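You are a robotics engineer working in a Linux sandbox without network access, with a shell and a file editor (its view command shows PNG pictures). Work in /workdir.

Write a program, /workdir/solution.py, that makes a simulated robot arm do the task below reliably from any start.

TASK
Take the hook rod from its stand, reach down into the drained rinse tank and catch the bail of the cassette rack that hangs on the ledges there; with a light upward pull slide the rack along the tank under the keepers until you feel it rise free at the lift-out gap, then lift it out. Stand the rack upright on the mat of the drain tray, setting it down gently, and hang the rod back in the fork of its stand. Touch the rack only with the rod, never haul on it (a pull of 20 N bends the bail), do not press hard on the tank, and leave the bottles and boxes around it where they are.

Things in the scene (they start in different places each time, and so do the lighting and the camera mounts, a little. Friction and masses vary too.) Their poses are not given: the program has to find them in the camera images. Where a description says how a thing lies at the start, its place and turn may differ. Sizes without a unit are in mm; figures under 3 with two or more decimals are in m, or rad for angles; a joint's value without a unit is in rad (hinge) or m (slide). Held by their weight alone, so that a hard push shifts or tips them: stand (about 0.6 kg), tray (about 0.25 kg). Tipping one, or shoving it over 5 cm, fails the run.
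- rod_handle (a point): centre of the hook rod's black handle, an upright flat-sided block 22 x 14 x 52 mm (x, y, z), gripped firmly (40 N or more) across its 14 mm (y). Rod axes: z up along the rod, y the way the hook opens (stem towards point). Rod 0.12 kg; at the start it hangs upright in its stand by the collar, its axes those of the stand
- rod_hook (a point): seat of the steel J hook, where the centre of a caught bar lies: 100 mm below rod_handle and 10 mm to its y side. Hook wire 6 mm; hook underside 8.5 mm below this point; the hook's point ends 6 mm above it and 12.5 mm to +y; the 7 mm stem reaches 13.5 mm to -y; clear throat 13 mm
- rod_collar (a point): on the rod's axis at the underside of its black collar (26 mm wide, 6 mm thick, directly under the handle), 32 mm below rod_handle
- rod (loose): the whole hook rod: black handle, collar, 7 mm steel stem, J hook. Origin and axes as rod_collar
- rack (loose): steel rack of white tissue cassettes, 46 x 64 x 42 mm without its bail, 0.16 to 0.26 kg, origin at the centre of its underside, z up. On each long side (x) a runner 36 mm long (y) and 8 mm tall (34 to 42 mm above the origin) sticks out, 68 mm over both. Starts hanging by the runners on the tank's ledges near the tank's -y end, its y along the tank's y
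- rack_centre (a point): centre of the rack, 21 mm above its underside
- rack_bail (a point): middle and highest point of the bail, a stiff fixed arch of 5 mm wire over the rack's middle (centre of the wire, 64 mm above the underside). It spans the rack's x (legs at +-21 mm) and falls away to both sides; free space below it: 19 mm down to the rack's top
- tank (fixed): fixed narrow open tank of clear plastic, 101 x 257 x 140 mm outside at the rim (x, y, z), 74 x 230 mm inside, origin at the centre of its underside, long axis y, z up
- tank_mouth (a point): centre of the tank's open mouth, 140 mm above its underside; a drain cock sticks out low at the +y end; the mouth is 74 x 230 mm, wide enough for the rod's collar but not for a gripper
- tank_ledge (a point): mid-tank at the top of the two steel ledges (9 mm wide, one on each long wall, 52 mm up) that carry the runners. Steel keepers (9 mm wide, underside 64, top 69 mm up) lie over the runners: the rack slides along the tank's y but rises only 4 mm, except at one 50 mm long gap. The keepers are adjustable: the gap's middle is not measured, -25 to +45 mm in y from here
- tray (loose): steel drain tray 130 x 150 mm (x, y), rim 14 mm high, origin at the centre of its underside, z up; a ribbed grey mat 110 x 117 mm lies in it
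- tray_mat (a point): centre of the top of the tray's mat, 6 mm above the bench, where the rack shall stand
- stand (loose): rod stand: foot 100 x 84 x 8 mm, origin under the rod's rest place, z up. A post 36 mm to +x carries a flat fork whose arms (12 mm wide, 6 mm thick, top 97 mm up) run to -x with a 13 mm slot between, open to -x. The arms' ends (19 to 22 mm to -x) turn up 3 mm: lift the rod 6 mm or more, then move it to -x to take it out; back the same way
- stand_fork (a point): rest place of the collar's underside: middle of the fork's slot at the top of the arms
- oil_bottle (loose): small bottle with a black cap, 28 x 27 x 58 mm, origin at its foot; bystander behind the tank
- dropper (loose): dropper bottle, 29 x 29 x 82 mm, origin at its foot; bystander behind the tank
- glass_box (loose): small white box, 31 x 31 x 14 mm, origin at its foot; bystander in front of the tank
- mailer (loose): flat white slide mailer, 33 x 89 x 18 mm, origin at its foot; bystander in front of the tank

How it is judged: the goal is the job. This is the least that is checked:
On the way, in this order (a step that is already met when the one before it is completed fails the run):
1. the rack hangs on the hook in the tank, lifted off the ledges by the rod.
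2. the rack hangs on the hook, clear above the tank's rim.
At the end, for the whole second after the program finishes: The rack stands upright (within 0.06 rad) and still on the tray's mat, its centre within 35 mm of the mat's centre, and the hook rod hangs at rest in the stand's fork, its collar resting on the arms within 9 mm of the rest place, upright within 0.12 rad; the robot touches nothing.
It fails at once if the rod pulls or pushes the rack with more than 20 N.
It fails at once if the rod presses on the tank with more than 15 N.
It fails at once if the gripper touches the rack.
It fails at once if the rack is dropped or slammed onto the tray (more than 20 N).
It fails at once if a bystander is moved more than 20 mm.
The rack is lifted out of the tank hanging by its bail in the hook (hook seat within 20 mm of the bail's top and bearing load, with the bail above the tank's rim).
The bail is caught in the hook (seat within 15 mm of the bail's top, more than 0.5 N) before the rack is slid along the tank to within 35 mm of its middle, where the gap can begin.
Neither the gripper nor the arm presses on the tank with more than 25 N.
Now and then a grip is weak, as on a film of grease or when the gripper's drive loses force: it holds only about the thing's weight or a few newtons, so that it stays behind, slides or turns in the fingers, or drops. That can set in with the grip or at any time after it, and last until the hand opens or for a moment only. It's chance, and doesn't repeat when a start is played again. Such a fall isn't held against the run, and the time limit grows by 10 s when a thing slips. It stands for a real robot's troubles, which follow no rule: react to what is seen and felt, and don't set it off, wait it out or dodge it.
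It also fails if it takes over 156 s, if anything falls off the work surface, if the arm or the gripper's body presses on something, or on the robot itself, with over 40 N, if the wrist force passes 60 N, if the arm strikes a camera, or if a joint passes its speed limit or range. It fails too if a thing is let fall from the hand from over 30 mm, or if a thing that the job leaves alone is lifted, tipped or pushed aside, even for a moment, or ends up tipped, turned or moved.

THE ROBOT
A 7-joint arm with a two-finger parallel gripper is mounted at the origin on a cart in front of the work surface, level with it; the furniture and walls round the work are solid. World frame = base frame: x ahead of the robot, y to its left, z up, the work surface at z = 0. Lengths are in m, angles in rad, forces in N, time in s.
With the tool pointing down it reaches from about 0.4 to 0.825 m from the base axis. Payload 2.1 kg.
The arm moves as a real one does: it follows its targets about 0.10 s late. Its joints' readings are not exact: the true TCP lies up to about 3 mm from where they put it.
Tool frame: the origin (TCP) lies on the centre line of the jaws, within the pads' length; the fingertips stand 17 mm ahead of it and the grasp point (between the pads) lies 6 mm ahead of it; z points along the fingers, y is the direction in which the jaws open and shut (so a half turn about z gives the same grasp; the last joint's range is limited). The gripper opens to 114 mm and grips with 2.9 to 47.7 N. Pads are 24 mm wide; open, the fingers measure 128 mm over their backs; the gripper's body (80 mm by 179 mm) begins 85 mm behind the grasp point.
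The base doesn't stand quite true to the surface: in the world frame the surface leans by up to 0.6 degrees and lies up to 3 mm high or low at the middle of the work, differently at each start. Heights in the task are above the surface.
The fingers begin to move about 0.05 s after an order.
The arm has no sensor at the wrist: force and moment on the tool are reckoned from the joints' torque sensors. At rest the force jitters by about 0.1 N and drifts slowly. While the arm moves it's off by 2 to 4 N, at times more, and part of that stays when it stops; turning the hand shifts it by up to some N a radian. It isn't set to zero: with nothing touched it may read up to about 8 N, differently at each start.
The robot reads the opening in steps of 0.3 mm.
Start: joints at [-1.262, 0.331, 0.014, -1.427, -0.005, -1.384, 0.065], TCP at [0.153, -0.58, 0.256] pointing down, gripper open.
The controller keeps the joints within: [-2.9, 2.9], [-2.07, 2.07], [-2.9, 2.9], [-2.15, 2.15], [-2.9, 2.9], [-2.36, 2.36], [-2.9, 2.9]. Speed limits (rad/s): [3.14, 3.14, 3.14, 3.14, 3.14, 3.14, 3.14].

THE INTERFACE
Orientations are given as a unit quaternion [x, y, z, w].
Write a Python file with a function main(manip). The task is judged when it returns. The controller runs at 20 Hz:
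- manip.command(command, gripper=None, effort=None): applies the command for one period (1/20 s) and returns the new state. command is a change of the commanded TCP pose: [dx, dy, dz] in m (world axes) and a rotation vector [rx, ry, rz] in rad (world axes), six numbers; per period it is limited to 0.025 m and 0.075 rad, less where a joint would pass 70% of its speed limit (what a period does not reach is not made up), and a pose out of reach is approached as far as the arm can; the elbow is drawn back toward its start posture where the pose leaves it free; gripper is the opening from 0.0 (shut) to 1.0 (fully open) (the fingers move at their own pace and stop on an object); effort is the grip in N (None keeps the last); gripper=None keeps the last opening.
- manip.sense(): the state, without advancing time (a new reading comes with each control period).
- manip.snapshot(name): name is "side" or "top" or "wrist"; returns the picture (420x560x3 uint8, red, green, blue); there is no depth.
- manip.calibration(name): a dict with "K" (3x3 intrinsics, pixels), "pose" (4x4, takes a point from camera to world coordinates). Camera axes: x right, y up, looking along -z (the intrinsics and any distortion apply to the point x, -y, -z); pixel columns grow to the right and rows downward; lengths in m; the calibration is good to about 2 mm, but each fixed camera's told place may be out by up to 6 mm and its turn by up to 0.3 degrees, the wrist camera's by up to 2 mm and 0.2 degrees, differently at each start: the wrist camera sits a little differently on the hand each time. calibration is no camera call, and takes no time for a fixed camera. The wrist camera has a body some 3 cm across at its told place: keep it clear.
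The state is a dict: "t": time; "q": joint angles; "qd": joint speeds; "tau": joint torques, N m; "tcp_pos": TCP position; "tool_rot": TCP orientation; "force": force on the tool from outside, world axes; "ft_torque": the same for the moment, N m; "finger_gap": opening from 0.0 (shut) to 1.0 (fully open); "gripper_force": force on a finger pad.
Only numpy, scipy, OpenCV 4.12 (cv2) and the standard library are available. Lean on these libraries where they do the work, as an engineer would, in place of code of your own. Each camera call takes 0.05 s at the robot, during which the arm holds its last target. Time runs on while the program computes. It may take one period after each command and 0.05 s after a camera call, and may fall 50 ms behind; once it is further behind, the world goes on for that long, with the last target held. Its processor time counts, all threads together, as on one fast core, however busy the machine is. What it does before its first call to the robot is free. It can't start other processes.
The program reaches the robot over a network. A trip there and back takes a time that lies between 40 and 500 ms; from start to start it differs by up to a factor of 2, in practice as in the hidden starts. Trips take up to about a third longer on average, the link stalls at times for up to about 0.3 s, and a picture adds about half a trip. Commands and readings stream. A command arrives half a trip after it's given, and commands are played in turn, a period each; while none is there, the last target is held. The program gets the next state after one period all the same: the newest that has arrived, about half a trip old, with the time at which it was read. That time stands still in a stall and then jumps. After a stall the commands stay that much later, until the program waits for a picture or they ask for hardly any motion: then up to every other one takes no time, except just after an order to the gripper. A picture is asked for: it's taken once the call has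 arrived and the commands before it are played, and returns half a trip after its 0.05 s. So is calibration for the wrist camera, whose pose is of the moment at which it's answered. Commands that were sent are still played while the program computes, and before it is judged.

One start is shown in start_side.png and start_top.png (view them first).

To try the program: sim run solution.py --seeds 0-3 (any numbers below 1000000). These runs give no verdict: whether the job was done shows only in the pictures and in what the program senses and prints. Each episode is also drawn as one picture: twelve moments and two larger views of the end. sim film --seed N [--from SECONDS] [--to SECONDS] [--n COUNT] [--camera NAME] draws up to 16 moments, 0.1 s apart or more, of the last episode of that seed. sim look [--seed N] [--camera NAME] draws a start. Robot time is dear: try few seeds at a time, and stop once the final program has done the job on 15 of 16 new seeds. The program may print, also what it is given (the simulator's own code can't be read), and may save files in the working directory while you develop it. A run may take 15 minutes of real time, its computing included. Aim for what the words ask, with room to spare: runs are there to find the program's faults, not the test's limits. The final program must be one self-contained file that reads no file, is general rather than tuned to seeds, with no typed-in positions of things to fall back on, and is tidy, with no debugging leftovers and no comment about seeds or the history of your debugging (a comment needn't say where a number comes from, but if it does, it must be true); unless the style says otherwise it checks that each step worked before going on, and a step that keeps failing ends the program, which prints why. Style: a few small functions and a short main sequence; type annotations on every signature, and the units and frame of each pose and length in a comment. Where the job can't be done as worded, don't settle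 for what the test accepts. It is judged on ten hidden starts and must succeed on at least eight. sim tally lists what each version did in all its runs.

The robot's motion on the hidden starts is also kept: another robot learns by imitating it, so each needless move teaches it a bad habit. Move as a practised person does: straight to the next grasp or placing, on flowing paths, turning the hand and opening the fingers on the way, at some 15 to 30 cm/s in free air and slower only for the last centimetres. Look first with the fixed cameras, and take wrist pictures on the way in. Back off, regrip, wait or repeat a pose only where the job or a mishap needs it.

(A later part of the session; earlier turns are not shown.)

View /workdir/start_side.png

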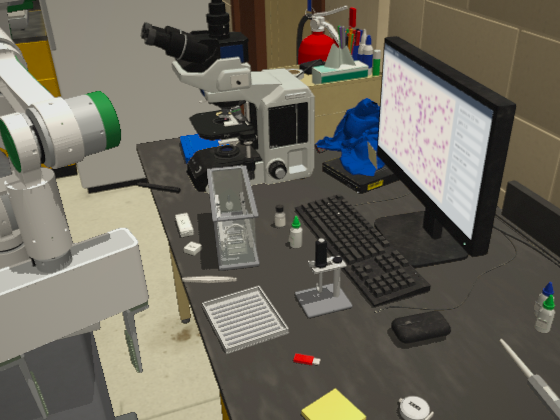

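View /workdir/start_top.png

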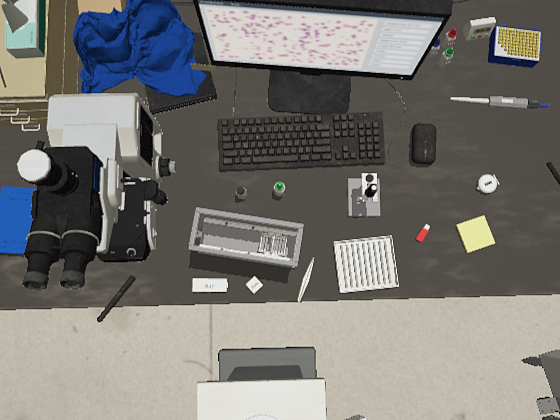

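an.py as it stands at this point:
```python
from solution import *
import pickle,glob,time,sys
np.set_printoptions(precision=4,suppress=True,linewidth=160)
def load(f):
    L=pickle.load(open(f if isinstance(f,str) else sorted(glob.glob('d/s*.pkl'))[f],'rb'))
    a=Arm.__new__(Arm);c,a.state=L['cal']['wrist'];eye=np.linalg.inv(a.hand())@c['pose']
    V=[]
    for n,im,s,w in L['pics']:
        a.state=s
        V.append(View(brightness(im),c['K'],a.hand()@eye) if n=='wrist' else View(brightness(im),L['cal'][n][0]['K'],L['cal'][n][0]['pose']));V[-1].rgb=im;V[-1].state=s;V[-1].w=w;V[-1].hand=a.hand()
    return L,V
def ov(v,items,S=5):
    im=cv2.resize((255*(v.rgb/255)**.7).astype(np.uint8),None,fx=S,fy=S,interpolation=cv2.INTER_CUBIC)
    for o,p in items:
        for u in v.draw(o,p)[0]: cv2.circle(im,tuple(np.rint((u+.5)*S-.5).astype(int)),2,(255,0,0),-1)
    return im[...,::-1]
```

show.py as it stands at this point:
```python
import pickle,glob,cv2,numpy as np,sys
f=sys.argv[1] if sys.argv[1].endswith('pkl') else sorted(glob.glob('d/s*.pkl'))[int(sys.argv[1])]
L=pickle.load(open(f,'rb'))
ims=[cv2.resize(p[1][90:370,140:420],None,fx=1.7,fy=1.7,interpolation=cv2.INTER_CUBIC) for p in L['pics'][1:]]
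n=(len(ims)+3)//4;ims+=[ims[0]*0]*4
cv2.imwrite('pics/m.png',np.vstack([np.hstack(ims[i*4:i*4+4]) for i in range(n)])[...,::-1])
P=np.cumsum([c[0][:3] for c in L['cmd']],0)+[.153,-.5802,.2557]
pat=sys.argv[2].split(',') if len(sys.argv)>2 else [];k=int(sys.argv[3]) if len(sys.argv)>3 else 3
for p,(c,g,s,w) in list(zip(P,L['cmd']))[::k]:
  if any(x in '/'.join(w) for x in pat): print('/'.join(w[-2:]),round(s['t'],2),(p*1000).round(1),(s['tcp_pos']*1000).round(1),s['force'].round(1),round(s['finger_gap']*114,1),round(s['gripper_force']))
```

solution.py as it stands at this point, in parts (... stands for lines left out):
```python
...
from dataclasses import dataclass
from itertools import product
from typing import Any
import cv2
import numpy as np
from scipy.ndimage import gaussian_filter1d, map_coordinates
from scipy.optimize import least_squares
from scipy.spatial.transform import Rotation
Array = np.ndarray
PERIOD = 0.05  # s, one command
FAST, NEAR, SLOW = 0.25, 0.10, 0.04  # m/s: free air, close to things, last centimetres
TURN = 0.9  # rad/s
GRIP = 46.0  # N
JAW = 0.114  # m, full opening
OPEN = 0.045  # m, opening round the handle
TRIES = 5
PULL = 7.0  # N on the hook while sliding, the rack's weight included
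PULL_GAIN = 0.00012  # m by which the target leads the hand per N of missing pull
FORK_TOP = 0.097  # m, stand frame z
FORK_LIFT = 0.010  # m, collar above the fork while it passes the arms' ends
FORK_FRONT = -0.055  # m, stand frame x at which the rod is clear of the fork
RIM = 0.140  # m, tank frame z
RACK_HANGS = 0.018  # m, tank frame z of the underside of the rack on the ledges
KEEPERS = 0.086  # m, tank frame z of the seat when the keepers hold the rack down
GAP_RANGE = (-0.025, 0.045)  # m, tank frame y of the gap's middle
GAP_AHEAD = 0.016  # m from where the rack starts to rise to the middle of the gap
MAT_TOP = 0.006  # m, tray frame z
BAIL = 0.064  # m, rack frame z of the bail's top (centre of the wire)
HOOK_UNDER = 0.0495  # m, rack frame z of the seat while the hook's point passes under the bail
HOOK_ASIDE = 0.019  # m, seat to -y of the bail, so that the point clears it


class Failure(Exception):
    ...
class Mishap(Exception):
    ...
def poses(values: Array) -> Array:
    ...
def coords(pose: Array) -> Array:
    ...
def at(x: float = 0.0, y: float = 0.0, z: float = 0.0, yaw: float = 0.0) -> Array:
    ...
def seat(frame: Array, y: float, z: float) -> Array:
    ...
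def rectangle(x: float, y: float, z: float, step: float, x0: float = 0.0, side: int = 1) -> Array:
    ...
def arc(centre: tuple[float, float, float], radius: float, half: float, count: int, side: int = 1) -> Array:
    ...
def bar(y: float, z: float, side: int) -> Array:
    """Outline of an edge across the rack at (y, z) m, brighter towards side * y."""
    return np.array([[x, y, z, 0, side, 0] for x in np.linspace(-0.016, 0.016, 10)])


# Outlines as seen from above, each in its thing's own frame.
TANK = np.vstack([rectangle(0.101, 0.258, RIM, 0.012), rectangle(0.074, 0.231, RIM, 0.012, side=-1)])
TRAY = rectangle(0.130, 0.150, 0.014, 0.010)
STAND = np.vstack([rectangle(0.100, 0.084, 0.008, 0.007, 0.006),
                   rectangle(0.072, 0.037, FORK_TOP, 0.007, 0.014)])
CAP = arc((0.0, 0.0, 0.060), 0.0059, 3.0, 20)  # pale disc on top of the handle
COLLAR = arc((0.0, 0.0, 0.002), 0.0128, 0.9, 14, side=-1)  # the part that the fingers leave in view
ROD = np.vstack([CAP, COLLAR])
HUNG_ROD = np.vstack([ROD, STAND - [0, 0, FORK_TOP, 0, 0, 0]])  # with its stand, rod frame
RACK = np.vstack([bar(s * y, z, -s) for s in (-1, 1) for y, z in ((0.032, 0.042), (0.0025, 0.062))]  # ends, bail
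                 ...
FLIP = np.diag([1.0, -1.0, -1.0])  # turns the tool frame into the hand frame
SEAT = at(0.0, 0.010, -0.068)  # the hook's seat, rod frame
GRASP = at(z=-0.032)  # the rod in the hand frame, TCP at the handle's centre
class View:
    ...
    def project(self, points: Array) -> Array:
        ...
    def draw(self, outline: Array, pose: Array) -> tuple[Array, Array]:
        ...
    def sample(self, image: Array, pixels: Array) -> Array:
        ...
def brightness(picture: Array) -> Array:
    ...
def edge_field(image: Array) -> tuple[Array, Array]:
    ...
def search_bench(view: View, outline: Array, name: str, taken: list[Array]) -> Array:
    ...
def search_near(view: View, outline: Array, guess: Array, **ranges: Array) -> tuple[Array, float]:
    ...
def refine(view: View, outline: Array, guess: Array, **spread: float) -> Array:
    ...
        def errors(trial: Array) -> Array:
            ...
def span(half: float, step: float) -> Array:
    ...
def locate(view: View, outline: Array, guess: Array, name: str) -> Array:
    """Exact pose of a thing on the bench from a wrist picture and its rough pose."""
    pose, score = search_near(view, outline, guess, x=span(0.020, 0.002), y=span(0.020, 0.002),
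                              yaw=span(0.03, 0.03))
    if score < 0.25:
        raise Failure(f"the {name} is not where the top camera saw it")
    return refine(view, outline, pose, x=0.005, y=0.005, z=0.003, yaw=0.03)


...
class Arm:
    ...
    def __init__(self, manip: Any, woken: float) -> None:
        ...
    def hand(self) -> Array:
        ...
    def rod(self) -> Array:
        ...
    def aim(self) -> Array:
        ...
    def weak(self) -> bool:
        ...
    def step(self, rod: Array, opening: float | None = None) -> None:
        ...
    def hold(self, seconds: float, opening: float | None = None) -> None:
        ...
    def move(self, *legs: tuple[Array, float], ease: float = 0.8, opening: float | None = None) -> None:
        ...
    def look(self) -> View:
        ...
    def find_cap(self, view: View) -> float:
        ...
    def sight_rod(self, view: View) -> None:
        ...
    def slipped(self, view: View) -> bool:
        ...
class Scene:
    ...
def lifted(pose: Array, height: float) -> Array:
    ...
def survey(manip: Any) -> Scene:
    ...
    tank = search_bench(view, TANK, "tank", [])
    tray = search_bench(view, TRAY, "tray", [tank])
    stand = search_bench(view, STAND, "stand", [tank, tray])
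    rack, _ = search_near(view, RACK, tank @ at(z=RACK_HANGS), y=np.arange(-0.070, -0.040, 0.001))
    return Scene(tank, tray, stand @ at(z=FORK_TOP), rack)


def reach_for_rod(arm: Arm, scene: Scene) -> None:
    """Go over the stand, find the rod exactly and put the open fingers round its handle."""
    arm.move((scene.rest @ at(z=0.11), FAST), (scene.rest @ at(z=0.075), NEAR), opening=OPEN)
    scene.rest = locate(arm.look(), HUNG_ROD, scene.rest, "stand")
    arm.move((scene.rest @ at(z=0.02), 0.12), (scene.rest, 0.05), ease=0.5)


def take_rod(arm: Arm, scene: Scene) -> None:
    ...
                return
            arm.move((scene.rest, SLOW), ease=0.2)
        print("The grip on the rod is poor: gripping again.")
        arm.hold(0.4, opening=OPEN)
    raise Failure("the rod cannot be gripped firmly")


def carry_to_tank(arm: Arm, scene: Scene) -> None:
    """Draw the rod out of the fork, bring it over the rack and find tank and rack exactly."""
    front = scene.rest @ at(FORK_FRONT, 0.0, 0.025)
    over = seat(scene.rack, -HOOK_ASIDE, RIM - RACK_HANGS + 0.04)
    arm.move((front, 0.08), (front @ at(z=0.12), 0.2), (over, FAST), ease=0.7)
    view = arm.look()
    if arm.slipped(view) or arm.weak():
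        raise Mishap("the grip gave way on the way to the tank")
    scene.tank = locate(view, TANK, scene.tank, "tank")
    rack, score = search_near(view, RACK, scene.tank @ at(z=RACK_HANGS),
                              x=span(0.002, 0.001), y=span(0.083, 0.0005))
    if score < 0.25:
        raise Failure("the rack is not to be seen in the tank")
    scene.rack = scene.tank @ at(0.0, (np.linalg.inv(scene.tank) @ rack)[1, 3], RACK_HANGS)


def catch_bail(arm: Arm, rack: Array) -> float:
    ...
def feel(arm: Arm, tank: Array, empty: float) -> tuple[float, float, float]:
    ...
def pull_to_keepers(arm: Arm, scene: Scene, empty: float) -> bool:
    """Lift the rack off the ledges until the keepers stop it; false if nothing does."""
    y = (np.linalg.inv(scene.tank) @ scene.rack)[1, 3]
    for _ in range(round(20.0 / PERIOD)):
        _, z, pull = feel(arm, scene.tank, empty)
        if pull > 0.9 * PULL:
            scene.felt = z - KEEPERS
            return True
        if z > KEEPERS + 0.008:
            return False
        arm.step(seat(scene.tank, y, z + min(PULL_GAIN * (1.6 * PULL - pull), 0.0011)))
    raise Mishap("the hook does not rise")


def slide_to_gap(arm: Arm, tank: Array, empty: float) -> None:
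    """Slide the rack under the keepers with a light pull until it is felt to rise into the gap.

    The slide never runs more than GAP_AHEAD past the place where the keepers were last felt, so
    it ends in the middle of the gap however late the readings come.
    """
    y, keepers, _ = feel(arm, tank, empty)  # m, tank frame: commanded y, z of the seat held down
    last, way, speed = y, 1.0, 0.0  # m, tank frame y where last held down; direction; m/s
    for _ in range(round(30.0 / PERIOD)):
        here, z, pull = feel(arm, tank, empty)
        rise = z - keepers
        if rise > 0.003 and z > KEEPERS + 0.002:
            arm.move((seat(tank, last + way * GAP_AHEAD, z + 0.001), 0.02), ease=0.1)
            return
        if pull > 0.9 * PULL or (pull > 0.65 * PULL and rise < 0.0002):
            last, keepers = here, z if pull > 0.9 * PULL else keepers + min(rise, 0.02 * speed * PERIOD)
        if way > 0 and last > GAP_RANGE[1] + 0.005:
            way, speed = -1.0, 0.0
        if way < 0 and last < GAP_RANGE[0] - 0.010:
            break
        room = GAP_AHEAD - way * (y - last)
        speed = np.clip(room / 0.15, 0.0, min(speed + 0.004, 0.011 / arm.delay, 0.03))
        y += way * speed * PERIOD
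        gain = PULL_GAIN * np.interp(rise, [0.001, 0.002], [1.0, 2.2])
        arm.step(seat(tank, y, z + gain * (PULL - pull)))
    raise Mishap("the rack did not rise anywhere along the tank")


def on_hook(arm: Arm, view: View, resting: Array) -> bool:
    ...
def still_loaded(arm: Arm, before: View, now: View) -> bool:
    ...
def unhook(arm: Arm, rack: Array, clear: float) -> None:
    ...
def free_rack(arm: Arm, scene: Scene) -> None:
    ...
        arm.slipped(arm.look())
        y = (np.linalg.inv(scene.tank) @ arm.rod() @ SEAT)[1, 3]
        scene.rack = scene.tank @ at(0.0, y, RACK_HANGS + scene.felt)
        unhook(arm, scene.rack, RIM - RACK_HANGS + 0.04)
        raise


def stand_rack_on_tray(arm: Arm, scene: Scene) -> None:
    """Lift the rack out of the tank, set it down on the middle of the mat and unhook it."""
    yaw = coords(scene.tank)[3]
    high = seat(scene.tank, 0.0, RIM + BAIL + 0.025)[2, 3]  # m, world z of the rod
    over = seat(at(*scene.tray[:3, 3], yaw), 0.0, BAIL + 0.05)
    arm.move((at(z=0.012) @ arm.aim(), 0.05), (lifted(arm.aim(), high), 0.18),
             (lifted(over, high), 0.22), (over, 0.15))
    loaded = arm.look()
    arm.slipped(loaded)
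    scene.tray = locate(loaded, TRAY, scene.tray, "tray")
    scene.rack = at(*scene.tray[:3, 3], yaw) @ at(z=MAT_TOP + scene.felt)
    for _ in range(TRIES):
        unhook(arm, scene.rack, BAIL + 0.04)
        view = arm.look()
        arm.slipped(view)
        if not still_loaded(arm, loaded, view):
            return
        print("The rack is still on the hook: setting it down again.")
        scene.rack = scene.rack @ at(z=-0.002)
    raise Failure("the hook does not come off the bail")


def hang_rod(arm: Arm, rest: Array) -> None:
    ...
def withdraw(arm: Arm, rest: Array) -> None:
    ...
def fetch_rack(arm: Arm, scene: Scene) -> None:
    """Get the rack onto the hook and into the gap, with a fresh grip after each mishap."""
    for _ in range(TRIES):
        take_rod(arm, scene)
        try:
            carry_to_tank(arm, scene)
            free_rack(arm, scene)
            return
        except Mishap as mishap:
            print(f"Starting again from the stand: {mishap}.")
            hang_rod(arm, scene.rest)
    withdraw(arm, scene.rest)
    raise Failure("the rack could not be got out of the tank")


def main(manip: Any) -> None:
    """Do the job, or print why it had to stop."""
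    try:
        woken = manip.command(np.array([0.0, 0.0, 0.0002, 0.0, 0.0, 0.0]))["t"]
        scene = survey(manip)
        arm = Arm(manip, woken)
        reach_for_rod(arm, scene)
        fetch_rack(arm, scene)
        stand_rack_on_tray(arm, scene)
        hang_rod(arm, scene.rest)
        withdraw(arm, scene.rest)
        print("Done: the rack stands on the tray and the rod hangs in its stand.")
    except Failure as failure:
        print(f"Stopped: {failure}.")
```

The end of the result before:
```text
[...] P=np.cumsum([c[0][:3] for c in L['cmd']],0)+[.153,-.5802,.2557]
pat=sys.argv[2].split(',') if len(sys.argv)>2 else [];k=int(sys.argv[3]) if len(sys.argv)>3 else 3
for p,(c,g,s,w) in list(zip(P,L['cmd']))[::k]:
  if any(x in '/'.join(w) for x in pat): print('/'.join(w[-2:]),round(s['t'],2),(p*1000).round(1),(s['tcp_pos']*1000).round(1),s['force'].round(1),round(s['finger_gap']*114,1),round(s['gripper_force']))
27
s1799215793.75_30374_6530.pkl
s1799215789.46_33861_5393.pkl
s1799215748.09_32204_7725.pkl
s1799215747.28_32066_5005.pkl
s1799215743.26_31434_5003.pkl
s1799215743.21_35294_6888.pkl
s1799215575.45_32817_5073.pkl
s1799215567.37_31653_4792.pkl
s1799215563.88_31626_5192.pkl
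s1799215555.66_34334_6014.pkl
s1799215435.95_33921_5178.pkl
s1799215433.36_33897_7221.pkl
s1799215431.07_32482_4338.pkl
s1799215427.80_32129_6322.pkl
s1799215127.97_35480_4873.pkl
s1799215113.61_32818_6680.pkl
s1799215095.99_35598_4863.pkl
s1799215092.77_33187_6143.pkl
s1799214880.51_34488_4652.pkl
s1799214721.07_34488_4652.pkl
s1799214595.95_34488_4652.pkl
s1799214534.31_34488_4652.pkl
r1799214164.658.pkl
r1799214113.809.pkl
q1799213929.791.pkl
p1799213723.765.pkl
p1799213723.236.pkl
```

```bash
cd /workdir && sed -n 272,318p solution.py; cat > t14.py <<'E'
from an import *
for f in sorted(glob.glob('d/s*.pkl'))[3:]:
    L,V=load(f)
    ws=[v for v in V if 'stand_rack_on_tray' in v.w]
    if not ws: continue
    w=ws[0]
    t0=search_bench(V[0],TANK,'',[]);tr=search_bench(V[0],TRAY,'',[t0])
    v=[v for v in V if 'carry_to_tank' in v.w][-1];tk=locate(v,TANK,t0,'')
    out=[]
    for O,zs in ((TRAY,[0.]),(TRAY,span(.006,.003)),(rectangle(.131,.152,.014,.01),span(.004,.004))):
        t=time.process_time()
        p,s=search_near(w,O,tr,x=span(.02,.002),y=span(.02,.002),yaw=span(.03,.03),z=zs)
        p=refine(w,O,p,x=.005,y=.005,z=.003,yaw=.03)
        out.append(f'{s:.2f} {search_near(w,O,p)[1]:.2f} {((coords(p)-coords(tr))[:3]*1e3).round(1)} {time.process_time()-t:.2f}s')
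    print(f[-14:-4],'tankz %.1f'%(tk[2,3]*1e3),' | '.join(out))
E
python3 t14.py
```

```text
        self.state = self.manip.command(np.r_[hand[:3, 3] - self.target[:3, 3], turn],
                                        None if opening is None else opening / JAW, GRIP)
        self.target = poses(coords(hand))
        self.readings.append((self.state["tcp_pos"][2], self.state["force"][2]))
        if self.holding and self.state["finger_gap"] * JAW < 0.008:
            raise Failure("the rod fell out of the fingers")

    def hold(self, seconds: float, opening: float | None = None) -> None:
        """Keep the commanded pose."""
        for _ in range(round(seconds / PERIOD)):
            self.step(self.aim(), opening)

    def move(self, *legs: tuple[Array, float], ease: float = 0.8, opening: float | None = None) -> None:
        """One flowing move through (rod pose, m/s) legs; speeds blend over ease seconds."""
        points = np.array([coords(self.aim())] + [coords(pose) for pose, _ in legs])
        change = np.diff(points, axis=0)
        times = np.r_[0.0, np.cumsum(np.maximum(
            np.linalg.norm(change[:, :3], axis=1) / [speed for _, speed in legs],
            np.linalg.norm(change[:, 3:], axis=1) / TURN) + 1e-6)]
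        window = np.hanning(round(ease / PERIOD) + 2)[1:-1]
        clock = np.arange(2 - len(window), np.ceil(times[-1] / PERIOD) + len(window)) * PERIOD
        path = [np.convolve(np.interp(clock, times, axis), window / window.sum(), "valid")
                for axis in points.T]
        for pose in poses(np.transpose(path)):
            self.step(pose, opening)

    def look(self) -> View:
        """Take a wrist picture at the end of a move."""
        self.hold(0.2)
        image = brightness(self.manip.snapshot("wrist"))
        self.state = self.manip.sense()
        return View(image, self.intrinsics, self.hand() @ self.eye)

    def find_cap(self, view: View) -> float:
        """How far (m, rod frame x) the handle's cap appears from where it is believed to be."""
        pose, _ = search_near(view, CAP, self.rod(), x=span(0.010, 0.0005))
        return (np.linalg.inv(self.rod()) @ refine(view, CAP, pose, x=0.002))[0, 3]

    def sight_rod(self, view: View) -> None:
        """Correct the camera's place on the hand so that it sees the rod just gripped where it is."""
        seen, score = search_near(view, ROD, self.rod(), x=span(0.008, 0.001), y=span(0.004, 0.001))
        if score < 0.35:
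            raise Failure("the rod is not to be seen between the fingers")
        self.eye = self.held @ np.linalg.inv(refine(view, ROD, seen, x=0.004, y=0.004)) @ view.camera
        self.cap = self.find_cap(View(view.image, view.intrinsics, self.hand() @ self.eye))

    def slipped(self, view: View) -> bool:
33187_6143 tankz -2.8 0.80 0.80 [ 1.9  6.6 -1.9] 0.03s | 0.80 0.80 [ 1.9  6.6 -1.9] 0.11s | 0.78 0.80 [ 1.   6.4 -6. ] 0.06s
35598_4863 tankz -2.3 0.70 0.78 [ 3.9 -6.9  3. ] 0.03s | 0.76 0.78 [ 3.9 -6.9  3.1] 0.10s | 0.77 0.78 [ 3.1 -7.1 -1.2] 0.06s
32818_6680 tankz -0.5 0.76 0.78 [-5.2 -3.2 -0.1] 0.03s | 0.77 0.78 [-5.1 -3.2 -0.1] 0.11s | 0.77 0.78 [-6.  -3.5 -4.3] 0.07s
35480_4873 tankz -0.7 0.69 0.81 [ 6.9 -0.   3.8] 0.03s | 0.79 0.81 [ 6.9 -0.   4. ] 0.10s | 0.79 0.80 [ 6.1  0.1 -0.3] 0.06s
32129_6322 tankz -2.7 0.82 0.84 [ 5.2  0.1 -1.1] 0.03s | 0.82 0.84 [ 5.2  0.1 -1. ] 0.10s | 0.83 0.84 [ 4.4  0.3 -5.1] 0.07s
32482_4338 tankz 2.0 0.69 0.76 [3.3 3.8 3.2] 0.03s | 0.74 0.76 [3.3 3.8 3.3] 0.10s | 0.74 0.75 [ 2.6  3.5 -0.8] 0.06s
33897_7221 tankz 3.0 0.65 0.82 [-0.5  5.1  5.7] 0.03s | 0.80 0.82 [-0.5  5.1  5.7] 0.10s | 0.81 0.82 [-1.3  5.5  1.8] 0.06s
33921_5178 tankz 0.9 0.73 0.78 [-1.1  0.5  1.3] 0.03s | 0.76 0.78 [-1.1  0.5  1.4] 0.10s | 0.75 0.77 [-1.9  0.5 -2.7] 0.06s
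34334_6014 tankz 0.4 0.70 0.80 [ 0.4 -0.5  3.2] 0.03s | 0.78 0.80 [ 0.4 -0.5  3.2] 0.09s | 0.78 0.79 [-0.4 -0.7 -0.9] 0.06s
31626_5192 tankz -0.2 0.66 0.80 [ 1.5 -2.3  6.3] 0.03s | 0.79 0.80 [ 1.5 -2.3  6.4] 0.10s | 0.79 0.79 [ 0.7 -2.3  2.3] 0.06s
31653_4792 tankz -6.4 0.83 0.84 [ 8.9 -1.3 -0.1] 0.03s | 0.83 0.84 [ 8.9 -1.3 -0.1] 0.10s | 0.83 0.84 [ 8.2 -1.4 -4.2] 0.06s
32817_5073 tankz -2.4 0.74 0.76 [-5.7 -0.4  2.8] 0.03s | 0.75 0.76 [-5.7 -0.4  2.8] 0.10s | 0.76 0.76 [-6.5 -0.8 -1.3] 0.06s
35294_6888 tankz -0.7 0.71 0.77 [ 0.2 -1.1  3.4] 0.04s | 0.76 0.77 [ 0.2 -1.1  3.5] 0.11s | 0.75 0.77 [-0.6 -1.2 -0.6] 0.07s
31434_5003 tankz -1.3 0.72 0.76 [ 3.5 -5.3  1.8] 0.03s | 0.74 0.76 [ 3.5 -5.3  1.9] 0.11s | 0.74 0.76 [ 2.7 -5.7 -2.3] 0.07s
32066_5005 tankz 1.5 0.54 0.56 [3.7 2.6 7.1] 0.04s | 0.80 0.82 [1.8 8.9 7.1] 0.11s | 0.81 0.82 [0.9 9.  3.2] 0.07s
32204_7725 tankz -2.4 0.78 0.79 [ 2.7 -1.4 -1. ] 0.03s | 0.78 0.79 [ 2.7 -1.4 -1. ] 0.10s | 0.78 0.79 [ 1.9 -1.6 -5.1] 0.07s
33861_5393 tankz 1.4 0.69 0.71 [ 7.9 -1.6  2.2] 0.03s | 0.69 0.71 [ 7.9 -1.6  2.3] 0.11s | 0.70 0.71 [ 7.2 -1.7 -2. ] 0.07s
30374_6530 tankz 1.4 0.66 0.75 [-1.1 -6.2  3.7] 0.03s | 0.74 0.75 [-1.1 -6.2  3.8] 0.13s | 0.73 0.75 [-2.  -6.2 -0.3] 0.07s
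```

```bash
cd /workdir && python3 - <<'E'
s=open('solution.py').read()
def rep(a,b):
    global s
    assert s.count(a)==1,a
    s=s.replace(a,b)
rep("GAP_AHEAD = 0.016  # m from where the rack starts to rise to the middle of the gap","GAP_AHEAD = 0.021  # m from where the keepers are last felt to the middle of the gap")
rep("rectangle(0.130, 0.150, 0.014, 0.010)","rectangle(0.131, 0.151, 0.014, 0.010)")
rep("yaw=span(0.03, 0.03))","z=span(0.004, 0.004), yaw=span(0.03, 0.03))")
rep("""        if pull > 0.9 * PULL or (pull > 0.65 * PULL and rise < 0.0002):
            last, keepers = here, z if pull > 0.9 * PULL else keepers + min(rise, 0.02 * speed * PERIOD)
""","""        if pull > 0.9 * PULL:
            last, keepers = here, z
        elif pull > 0.65 * PULL and rise < 0.0002:  # no more than the slope of the bench
            last, keepers = here, keepers + min(rise, 0.02 * speed * PERIOD)
""")
open('solution.py','w').write(s)
E
cat > t15.py <<'E'
from an import *
def old(view,outline,guess):
    pose,score=search_near(view,outline,guess,x=span(0.020,0.002),y=span(0.020,0.002),yaw=span(0.03,0.03))
    return refine(view,outline,pose,x=0.005,y=0.005,z=0.003,yaw=0.03)
for f in sorted(glob.glob('d/s*.pkl'))[4:]:
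    L,V=load(f)
    t0=search_bench(V[0],TANK,'',[]);tr=search_bench(V[0],TRAY,'',[t0]);st=search_bench(V[0],STAND,'',[t0,tr])@at(z=FORK_TOP)
    o=[]
    for w,O,g in (('reach_for_rod',HUNG_ROD,st),('carry_to_tank',TANK,t0),('stand_rack_on_tray',TRAY,tr)):
        v=[v for v in V if w in v.w][0];t=time.process_time();p=locate(v,O,g,'');t=time.process_time()-t
        o.append(f'{((coords(p)-coords(old(v,O,g)))[:4]*1e3).round(1)} z{(p-g)[2,3]*1e3:.1f} {t:.2f}s')
    print(f[-14:-4],' | '.join(o))
E
python3 t15.py
```

```text
33187_6143 [-0.2  0.  -0.6  0.1] z-1.5 0.14s | [-0.  0. -0. -0.] z-2.9 0.11s | [0. 0. 0. 0.] z-4.3 0.06s
35598_4863 [-0.   0.  -0.1  0. ] z-4.9 0.10s | [0. 0. 0. 0.] z-2.3 0.10s | [0.  0.  0.  0.1] z0.5 0.06s
32818_6680 [0. 0. 0. 0.] z-5.7 0.11s | [-0.   0.  -0.1  0.1] z-1.6 0.10s | [0. 0. 0. 0.] z-2.6 0.06s
35480_4873 [-0.  -0.  -0.1  0.1] z-4.6 0.10s | [0. 0. 0. 0.] z-0.7 0.10s | [0. 0. 0. 0.] z1.3 0.06s
32129_6322 [0. 0. 0. 0.] z-6.9 0.10s | [-0.  0. -0. -0.] z-2.8 0.09s | [0. 0. 0. 0.] z-3.6 0.06s
32482_4338 [0. 0. 0. 0.] z-2.7 0.10s | [0. 0. 0. 0.] z2.0 0.10s | [ 0.  -0.   0.1 -0.1] z0.7 0.06s
33897_7221 [0. 0. 0. 0.] z0.2 0.10s | [0.  0.  0.  0.1] z3.0 0.10s | [ 0.  -0.   0.  -0.3] z3.2 0.06s
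33921_5178 [-0.1 -0.  -0.3  0.1] z-2.4 0.11s | [0. 0. 0. 0.] z0.9 0.10s | [0. 0. 0. 0.] z-1.2 0.06s
34334_6014 [0. 0. 0. 0.] z-3.1 0.10s | [0. 0. 0. 0.] z0.4 0.10s | [ 0.  -0.   0.   0.1] z0.7 0.06s
31626_5192 [0. 0. 0. 0.] z1.9 0.10s | [0. 0. 0. 0.] z-0.2 0.10s | [0.  0.  0.1 0.3] z3.9 0.06s
31653_4792 [-0.   0.  -0.2 -1.2] z-2.2 0.10s | [-0.  -0.  -0.  -0.2] z-6.4 0.10s | [0. 0. 0. 0.] z-2.6 0.06s
32817_5073 [0. 0. 0. 0.] z-1.7 0.10s | [0. 0. 0. 0.] z-2.4 0.09s | [0. 0. 0. 0.] z0.3 0.06s
35294_6888 [0. 0. 0. 0.] z-1.0 0.10s | [0. 0. 0. 0.] z-0.7 0.10s | [ 0.   0.   0.  -0.1] z0.9 0.06s
31434_5003 [ 0.1  0.   0.3 -0.5] z0.1 0.10s | [0. 0. 0. 0.] z-1.3 0.10s | [0. 0. 0. 0.] z-0.6 0.06s
32066_5005 [ 0.  -0.   0.2  0.2] z3.9 0.10s | [ 0. -0.  0.  0.] z1.5 0.11s | [0.  0.  0.  0.2] z4.6 0.06s
32204_7725 [-0.  -0.  -0.  -0.1] z-6.9 0.11s | [-0.   0.  -0.1 -0.1] z-2.5 0.11s | [-0.   0.  -0.1 -0.2] z-3.6 0.06s
33861_5393 [-0.   0.  -0.2 -0.1] z-1.5 0.10s | [0. 0. 0. 0.] z1.4 0.10s | [0. 0. 0. 0.] z-0.2 0.05s
30374_6530 [ 0.1  0.   0.2 -0.1] z3.1 0.10s | [0. 0. 0. 0.] z1.4 0.10s | [ 0.   0.   0.1 -0.4] z1.3 0.05s
```

```bash
cd /workdir && cat > inj.py <<'E'

_main2=main
def main(manip):
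    import traceback
    st={'n':0,'on':False,'done':False}
    class M2:
        def __getattr__(s,k): return getattr(manip,k)
        def command(s,c,gripper=None,effort=None):
            if not st['done'] and any(f.name==WHERE for f in traceback.extract_stack()):
                st['n']+=1
                if st['n']==AFTER: st['on']=True;st['done']=True;st['k']=0;print('inject at',manip.sense()['t'])
            if st['on']:
                st['k']+=1
                if (gripper or 0)>0 or st['k']>LAST: st['on']=False
                else: effort=EFF
            return manip.command(c,gripper,effort)
    _main2(M2())
E
(cat solution.py rec.py inj.py; echo "WHERE,AFTER,EFF,LAST='slide_to_gap',30,3.5,10000") > dev.py; sim run dev.py --seeds 19
```

```text
seed 19: ran (77.58 s, 0.9 s of it while the program computed)
  peaks (forces smoothed over 0.04 s; joint_speed as a share of its limit): {'wrist_N': 10.13, 'joint_speed': 0.26}
  printed:
    inject at 25.2667
    Starting again from the stand: the grip went weak in the tank.
    Done: the rack stands on the tray and the rod hangs in its stand.
    surv:0.19 y=-52.0 loca:0.61 [ 591.9 -340.3   95.5  247.8] sigh:0.83 slip:0.91 slip:0.90 loca:0.44 [ 444.1   87.    -2.7 -168. ] carr:0.38 y=-53.5 keepers True felt 1.3 empty 0.6 delay 0.72 slip:0.90 slip:0.88 sigh:0.86 slip:0.91 slip:0.89 loca:0.54 [ 444.    86.9   -2.5 -171. ] carr:0.41 y=-27.5 keepers True felt 1.1 empty 1.4 delay 0.72 gap at 26.0 slip:0.91 slip:0.91 loca:0.78 [ 424.1 -299.7   -1.1   75.9] slip:0.89 slip:0.88 with:0.81
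    weak [25.9, 26.0, 26.0] [36.2] 171
    /workdir/d/s1799216007.50_31799_6737.pkl
seed 19 drawn, picture: /workdir/pics/film_29_19.png
1 run
```

View /workdir/pics/film_29_19.png

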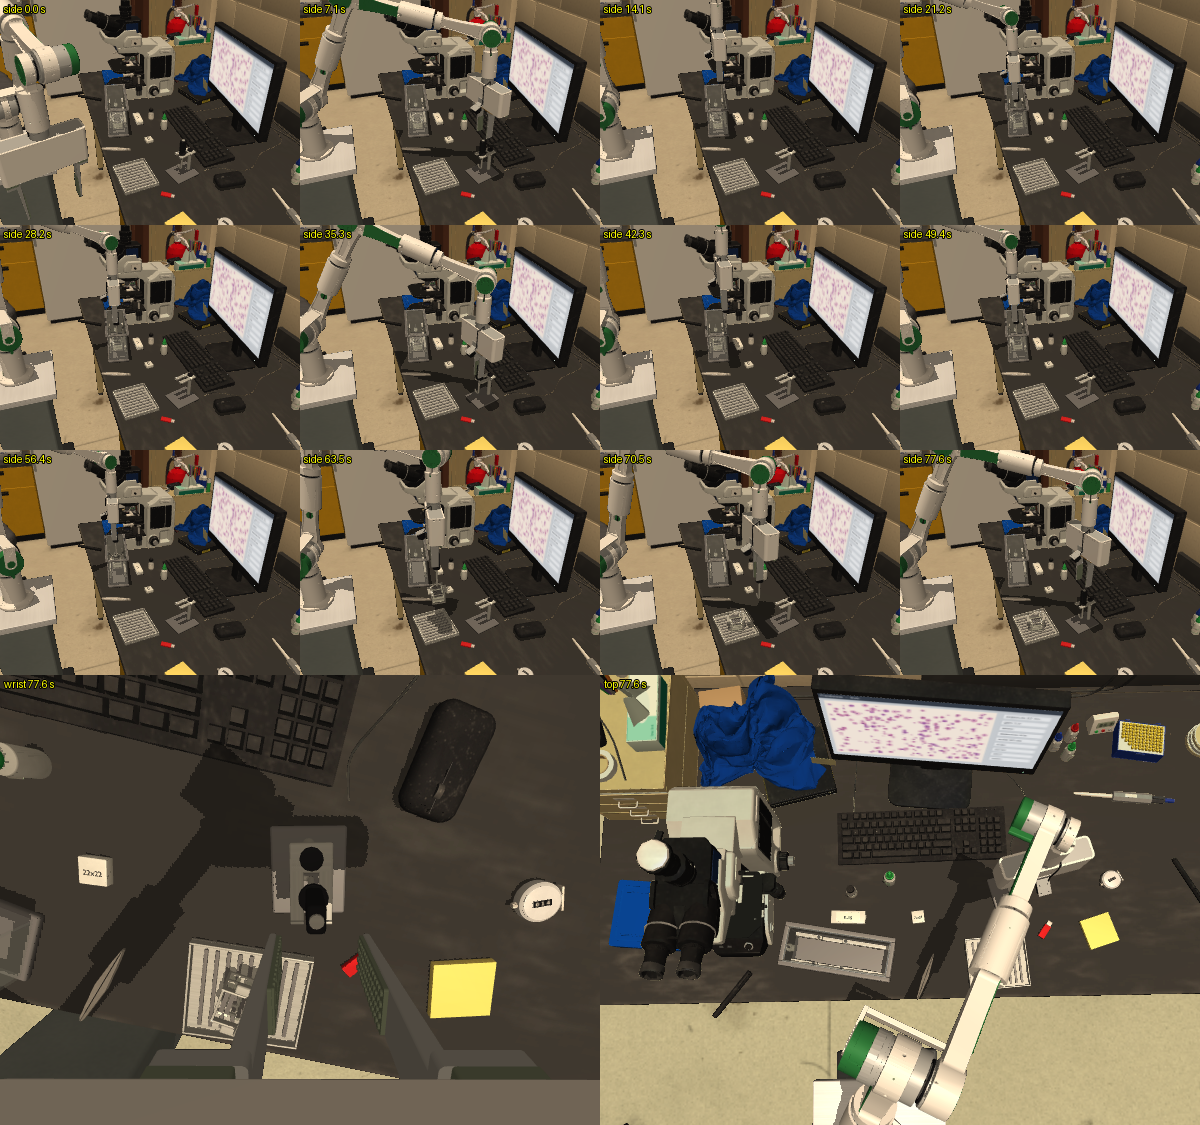

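```bash
cd /workdir && python3 - <<'E'
s=open('inj.py').read()
s=s.replace("            return manip.command(c,gripper,effort)\n","            return mask(manip.command(c,gripper,effort))\n        def sense(s): return mask(manip.sense())\n")
s=s.replace("    class M2:","    def mask(r):\n        if st['on'] and MASK: r=dict(r);r['gripper_force']=46.\n        return r\n    class M2:")
open('inj.py','w').write(s)
E
(cat solution.py rec.py inj.py; echo "WHERE,AFTER,EFF,LAST,MASK='slide_to_gap',15,2.9,10000,True") > dev.py; sim run dev.py --seeds 20
```

```text
seed 20: ran (46.0 s, 0.65 s of it while the program computed)
  peaks (forces smoothed over 0.04 s; joint_speed as a share of its limit): {'wrist_N': 8.15, 'joint_speed': 0.23}
  printed:
    inject at 22.3917
    Done: the rack stands on the tray and the rod hangs in its stand.
    surv:0.40 y=-60.0 loca:0.66 [ 434.3 -305.    99.1 -239.9] sigh:0.82 slip:0.88 slip:0.86 loca:0.52 [530.   58.2  -1.2 215. ] carr:0.55 y=-58.0 keepers True felt 1.5 empty -0.0 delay 0.65 gap at -27.7 slip:0.88 slip:0.88 loca:0.80 [ 612.3 -349.2    3.7  191.7] slip:0.87 slip:0.90 with:0.86
    weak [42.4, 42.5, 42.5] [42.6] 6
    /workdir/d/s1799216073.56_34262_3554.pkl
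seed 20 drawn, picture: /workdir/pics/film_30_20.png
1 run
```

View /workdir/pics/film_30_20.png

```bash
cd /workdir && python3 show.py -1 slide_to_gap,free_rack,stand_rack 3 | head -70
```

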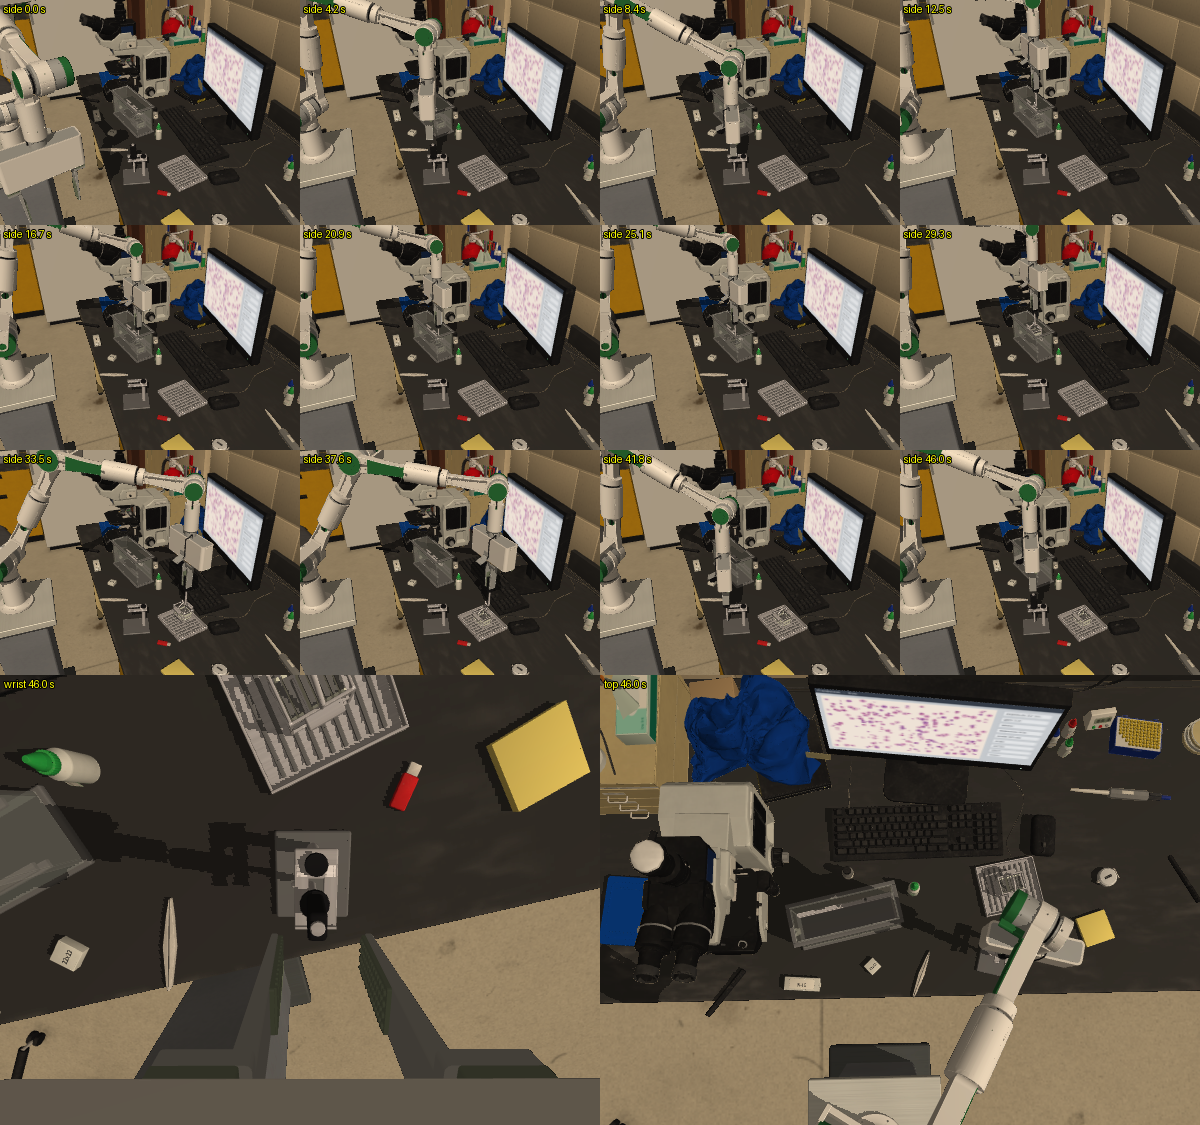

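```text
catch_bail/move 13.73 [548.6 -31.9 279. ] [548.3 -33.1 280. ] [-2.9 -8.2 -0.3] 13.8 46
catch_bail/move 13.88 [548.6 -30.8 267.1] [548.6 -31.3 280. ] [-3.7 -8.3 -0.9] 13.8 46
catch_bail/move 14.04 [548.6 -28.6 244.5] [548.9 -29.4 280. ] [-4.2 -9.2 -1.9] 13.8 46
catch_bail/move 14.17 [548.6 -27.1 224.1] [548.8 -29.8 279.9] [-3.1 -9.1 -2.1] 13.8 46
catch_bail/move 14.31 [548.6 -26.8 209.3] [550.3 -29.8 278.2] [-3.2 -7.2 -0.1] 13.8 46
catch_bail/move 14.49 [548.6 -26.8 196.8] [550.1 -28.8 256.6] [-2.3 -7.8  0.9] 13.8 46
catch_bail/move 14.64 [548.6 -26.8 188.4] [549.7 -26.6 233.9] [-2.6 -8.5  0.4] 13.8 46
catch_bail/move 14.78 [548.6 -26.8 182.3] [549.2 -26.2 218.4] [-2.5 -7.7  1.1] 13.8 46
catch_bail/move 14.94 [548.6 -26.8 176.3] [548.9 -26.6 203.3] [-2.4 -9.1  0.4] 13.8 46
catch_bail/move 15.08 [548.5 -26.2 170.9] [548.7 -26.7 192.9] [-0.8 -9.6  0.5] 13.8 46
catch_bail/move 15.23 [547.9 -23.4 167.7] [548.7 -26.8 185.7] [-3.4 -9.2  1.4] 13.8 46
catch_bail/move 15.36 [547.  -19.4 166.6] [548.7 -26.8 180.7] [-3.6 -8.1  1.5] 13.8 46
catch_bail/move 15.54 [546.  -15.  166.5] [548.6 -26.7 173.5] [-4.1 -8.5  0.3] 13.8 46
catch_bail/move 15.67 [545.1 -10.8 166.7] [548.2 -25.6 169.5] [-2.9 -7.8  0.5] 13.8 46
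catch_bail/move 15.84 [544.6  -8.5 168.5] [547.4 -21.5 166.8] [-1.7 -8.9  0.9] 13.8 46
catch_bail/move 15.99 [544.6  -8.2 172. ] [546.5 -17.3 165.8] [ -1.3 -10.2   0.6] 13.8 46
catch_bail/move 16.12 [544.6  -8.2 175.7] [545.6 -13.6 165. ] [-1.1 -9.  -0.6] 13.8 46
catch_bail/move 16.28 [544.6  -8.2 178.9] [545.   -9.5 165.4] [-1.6 -9.  -1.7] 13.8 46
catch_bail/move 16.43 [544.6  -8.2 180. ] [542.9  -8.3 167.4] [-2.4 -9.9 -0.9] 13.8 46
catch_bail/hold 16.59 [544.6  -8.2 180. ] [543.1  -8.4 171.7] [-3.1 -9.3 -1. ] 13.8 46
catch_bail/hold 16.73 [544.6  -8.2 180. ] [543.9  -8.4 176. ] [-1.7 -7.5 -3.3] 13.8 46
catch_bail/hold 16.87 [544.6  -8.2 180. ] [544.3  -8.3 178.8] [-3.  -9.2 -3.2] 13.8 46
catch_bail/hold 17.04 [544.6  -8.2 180. ] [544.4  -8.3 179.9] [-2.6 -8.4 -3. ] 13.8 46
g/pull_to_keepers 17.18 [544.6  -8.2 181.3] [544.5  -8.2 180.3] [-2.5 -8.7 -3.3] 13.8 46
g/pull_to_keepers 17.34 [544.6  -8.2 181.7] [544.5  -8.2 180.7] [-2.7 -9.1 -2.8] 13.8 46
g/pull_to_keepers 17.48 [544.6  -8.2 182. ] [544.6  -8.2 181. ] [-3.3 -8.6 -3. ] 13.8 46
g/pull_to_keepers 17.64 [544.6  -8.2 182.2] [544.6  -8.2 180.9] [-3.2 -8.5 -3.2] 13.8 46
g/pull_to_keepers 17.79 [544.6  -8.2 182.7] [544.6  -8.1 181.6] [-2.8 -8.6 -3.2] 13.8 46
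g/pull_to_keepers 17.94 [544.6  -8.2 182.8] [544.6  -8.  181.7] [-2.9 -8.5 -3.4] 13.8 46
g/pull_to_keepers 18.09 [544.6  -8.2 182.8] [544.4  -8.1 181.8] [-3.  -8.1 -3.9] 13.8 46
g/pull_to_keepers 18.23 [544.6  -8.2 182.9] [544.4  -8.2 181.8] [-3.  -8.1 -3.4] 13.8 46
g/pull_to_keepers 18.38 [544.6  -8.2 183.1] [544.2  -8.4 182.2] [-3.4 -8.1 -5. ] 13.8 46
g/pull_to_keepers 18.54 [544.6  -8.2 183.3] [544.3  -8.4 182.4] [-2.9 -8.3 -4.5] 13.8 46
g/pull_to_keepers 18.69 [544.6  -8.2 183.5] [544.4  -8.3 182.5] [-2.8 -8.5 -3.7] 13.8 46
g/pull_to_keepers 18.83 [544.6  -8.2 183.7] [544.4  -8.3 182.6] [-2.8 -7.8 -3.6] 13.8 46
g/pull_to_keepers 18.98 [544.6  -8.2 183.8] [544.5  -8.2 182.9] [-1.9 -7.4 -4.1] 13.8 46
g/pull_to_keepers 19.11 [544.6  -8.2 184.1] [544.5  -8.2 183.1] [-1.9 -7.5 -3.9] 13.8 46
g/pull_to_keepers 19.29 [544.6  -8.2 184.3] [544.5  -8.2 183.4] [-1.8 -6.8 -3.9] 13.8 46
g/pull_to_keepers 19.43 [544.6  -8.2 184.5] [544.5  -8.2 183.6] [-1.6 -6.9 -4.2] 13.8 46
g/pull_to_keepers 19.59 [544.6  -8.2 184.7] [544.5  -8.2 183.7] [-1.6 -6.6 -3.8] 13.8 46
g/pull_to_keepers 19.73 [544.6  -8.2 184.9] [544.5  -8.2 184. ] [-1.3 -6.9 -3.9] 13.8 46
g/pull_to_keepers 19.88 [544.6  -8.2 185.1] [544.5  -8.2 184.2] [-1.7 -6.8 -4.3] 13.8 46
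g/pull_to_keepers 20.04 [544.6  -8.2 185.4] [544.5  -8.2 184.4] [-1.6 -6.8 -4. ] 13.8 46
g/pull_to_keepers 20.18 [544.6  -8.2 185.5] [544.5  -8.2 184.6] [-2.1 -6.6 -4. ] 13.8 46
g/pull_to_keepers 20.34 [544.6  -8.2 185.7] [544.5  -8.2 184.8] [-2.3 -6.3 -3.5] 13.8 46
g/pull_to_keepers 20.45 [544.6  -8.2 186. ] [544.5  -8.2 185. ] [-2.4 -6.7 -3.5] 13.8 46
g/pull_to_keepers 20.62 [544.6  -8.2 186.3] [544.5  -8.2 185.2] [-2.4 -7.1 -3.1] 13.8 46
g/pull_to_keepers 20.77 [544.6  -8.2 186.5] [544.5  -8.2 185.4] [-2.3 -7.5 -3.8] 13.8 46
g/pull_to_keepers 20.94 [544.6  -8.2 186.7] [544.5  -8.2 185.7] [-2.4 -7.4 -3.6] 13.8 46
g/pull_to_keepers 21.09 [544.6  -8.2 186.9] [544.5  -8.2 185.9] [-2.  -7.2 -3.9] 13.8 46
g/pull_to_keepers 21.24 [544.6  -8.2 187.1] [544.5  -8.2 186.2] [-2.2 -7.4 -4.1] 13.8 46
g/pull_to_keepers 21.37 [544.6  -8.2 187.2] [544.5  -8.2 186.2] [-2.2 -7.5 -4.9] 13.8 46
g/pull_to_keepers 21.54 [544.6  -8.2 187.1] [544.5  -8.2 186.3] [-2.3 -7.3 -5.7] 13.8 46
g/pull_to_keepers 21.69 [544.6  -8.2 187. ] [544.4  -8.2 186.3] [-2.3 -7.4 -6.7] 13.8 46
g/slide_to_gap 21.83 [544.3  -7.  186.5] [544.4  -8.2 186.4] [-1.9 -7.4 -7.7] 13.8 46
g/slide_to_gap 21.99 [543.8  -4.6 186.4] [544.4  -8.2 186.4] [-1.9 -7.5 -8.4] 13.8 46
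g/slide_to_gap 22.13 [543.2  -2.1 186.4] [544.3  -8.2 186.4] [-1.7 -7.5 -9.1] 13.8 46
g/slide_to_gap 22.29 [5.427e+02 4.000e-01 1.863e+02] [544.3  -8.1 186.4] [-2.2 -7.8 -9. ] 13.8 46
g/slide_to_gap 22.43 [542.1   2.9 186.4] [544.   -7.2 186.4] [-2.9 -9.7 -8.4] 13.8 46
g/slide_to_gap 22.59 [541.6   5.4 186.5] [544.2  -4.7 186.4] [-2.3 -9.5 -6.1] 13.8 46
g/slide_to_gap 22.73 [541.    7.8 186.6] [544.4  -2.1 186.3] [ -2.3 -10.   -4.6] 13.8 46
g/slide_to_gap 22.89 [540.5  10.3 186.7] [543.4   1.  186.4] [ -0.6 -10.2  -5. ] 14.1 46
g/slide_to_gap 23.03 [540.   12.8 187.1] [542.4   3.7 186.5] [-1.3 -9.5 -4.8] 14.4 46
g/slide_to_gap 23.18 [539.4  15.3 186.9] [541.5   6.3 186.5] [ -1.1 -10.   -4.7] 14.4 46
g/slide_to_gap 23.32 [538.9  17.8 187. ] [540.9   8.5 186.5] [ -1.5 -10.1  -4.7] 14.4 46
g/slide_to_gap 23.47 [538.4  20.  187. ] [540.3  10.8 186.6] [ -1.8 -10.5  -4.8] 14.4 46
g/slide_to_gap 23.6 [538.2  20.9 187.3] [540.   13.  186.9] [ -2.5 -11.   -4.5] 14.4 46
g/slide_to_gap 23.78 [538.1  21.2 187.5] [539.3  16.3 187.1] [-1.4 -8.6 -5.6] 14.4 46
g/slide_to_gap 23.94 [538.1  21.3 187.5] [538.8  18.9 187.1] [-2.2 -9.8 -4.2] 14.4 46
g/slide_to_gap 24.05 [538.1  21.3 187.6] [538.5  20.4 187.1] [-2.5 -9.4 -4. ] 14.4 46
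```

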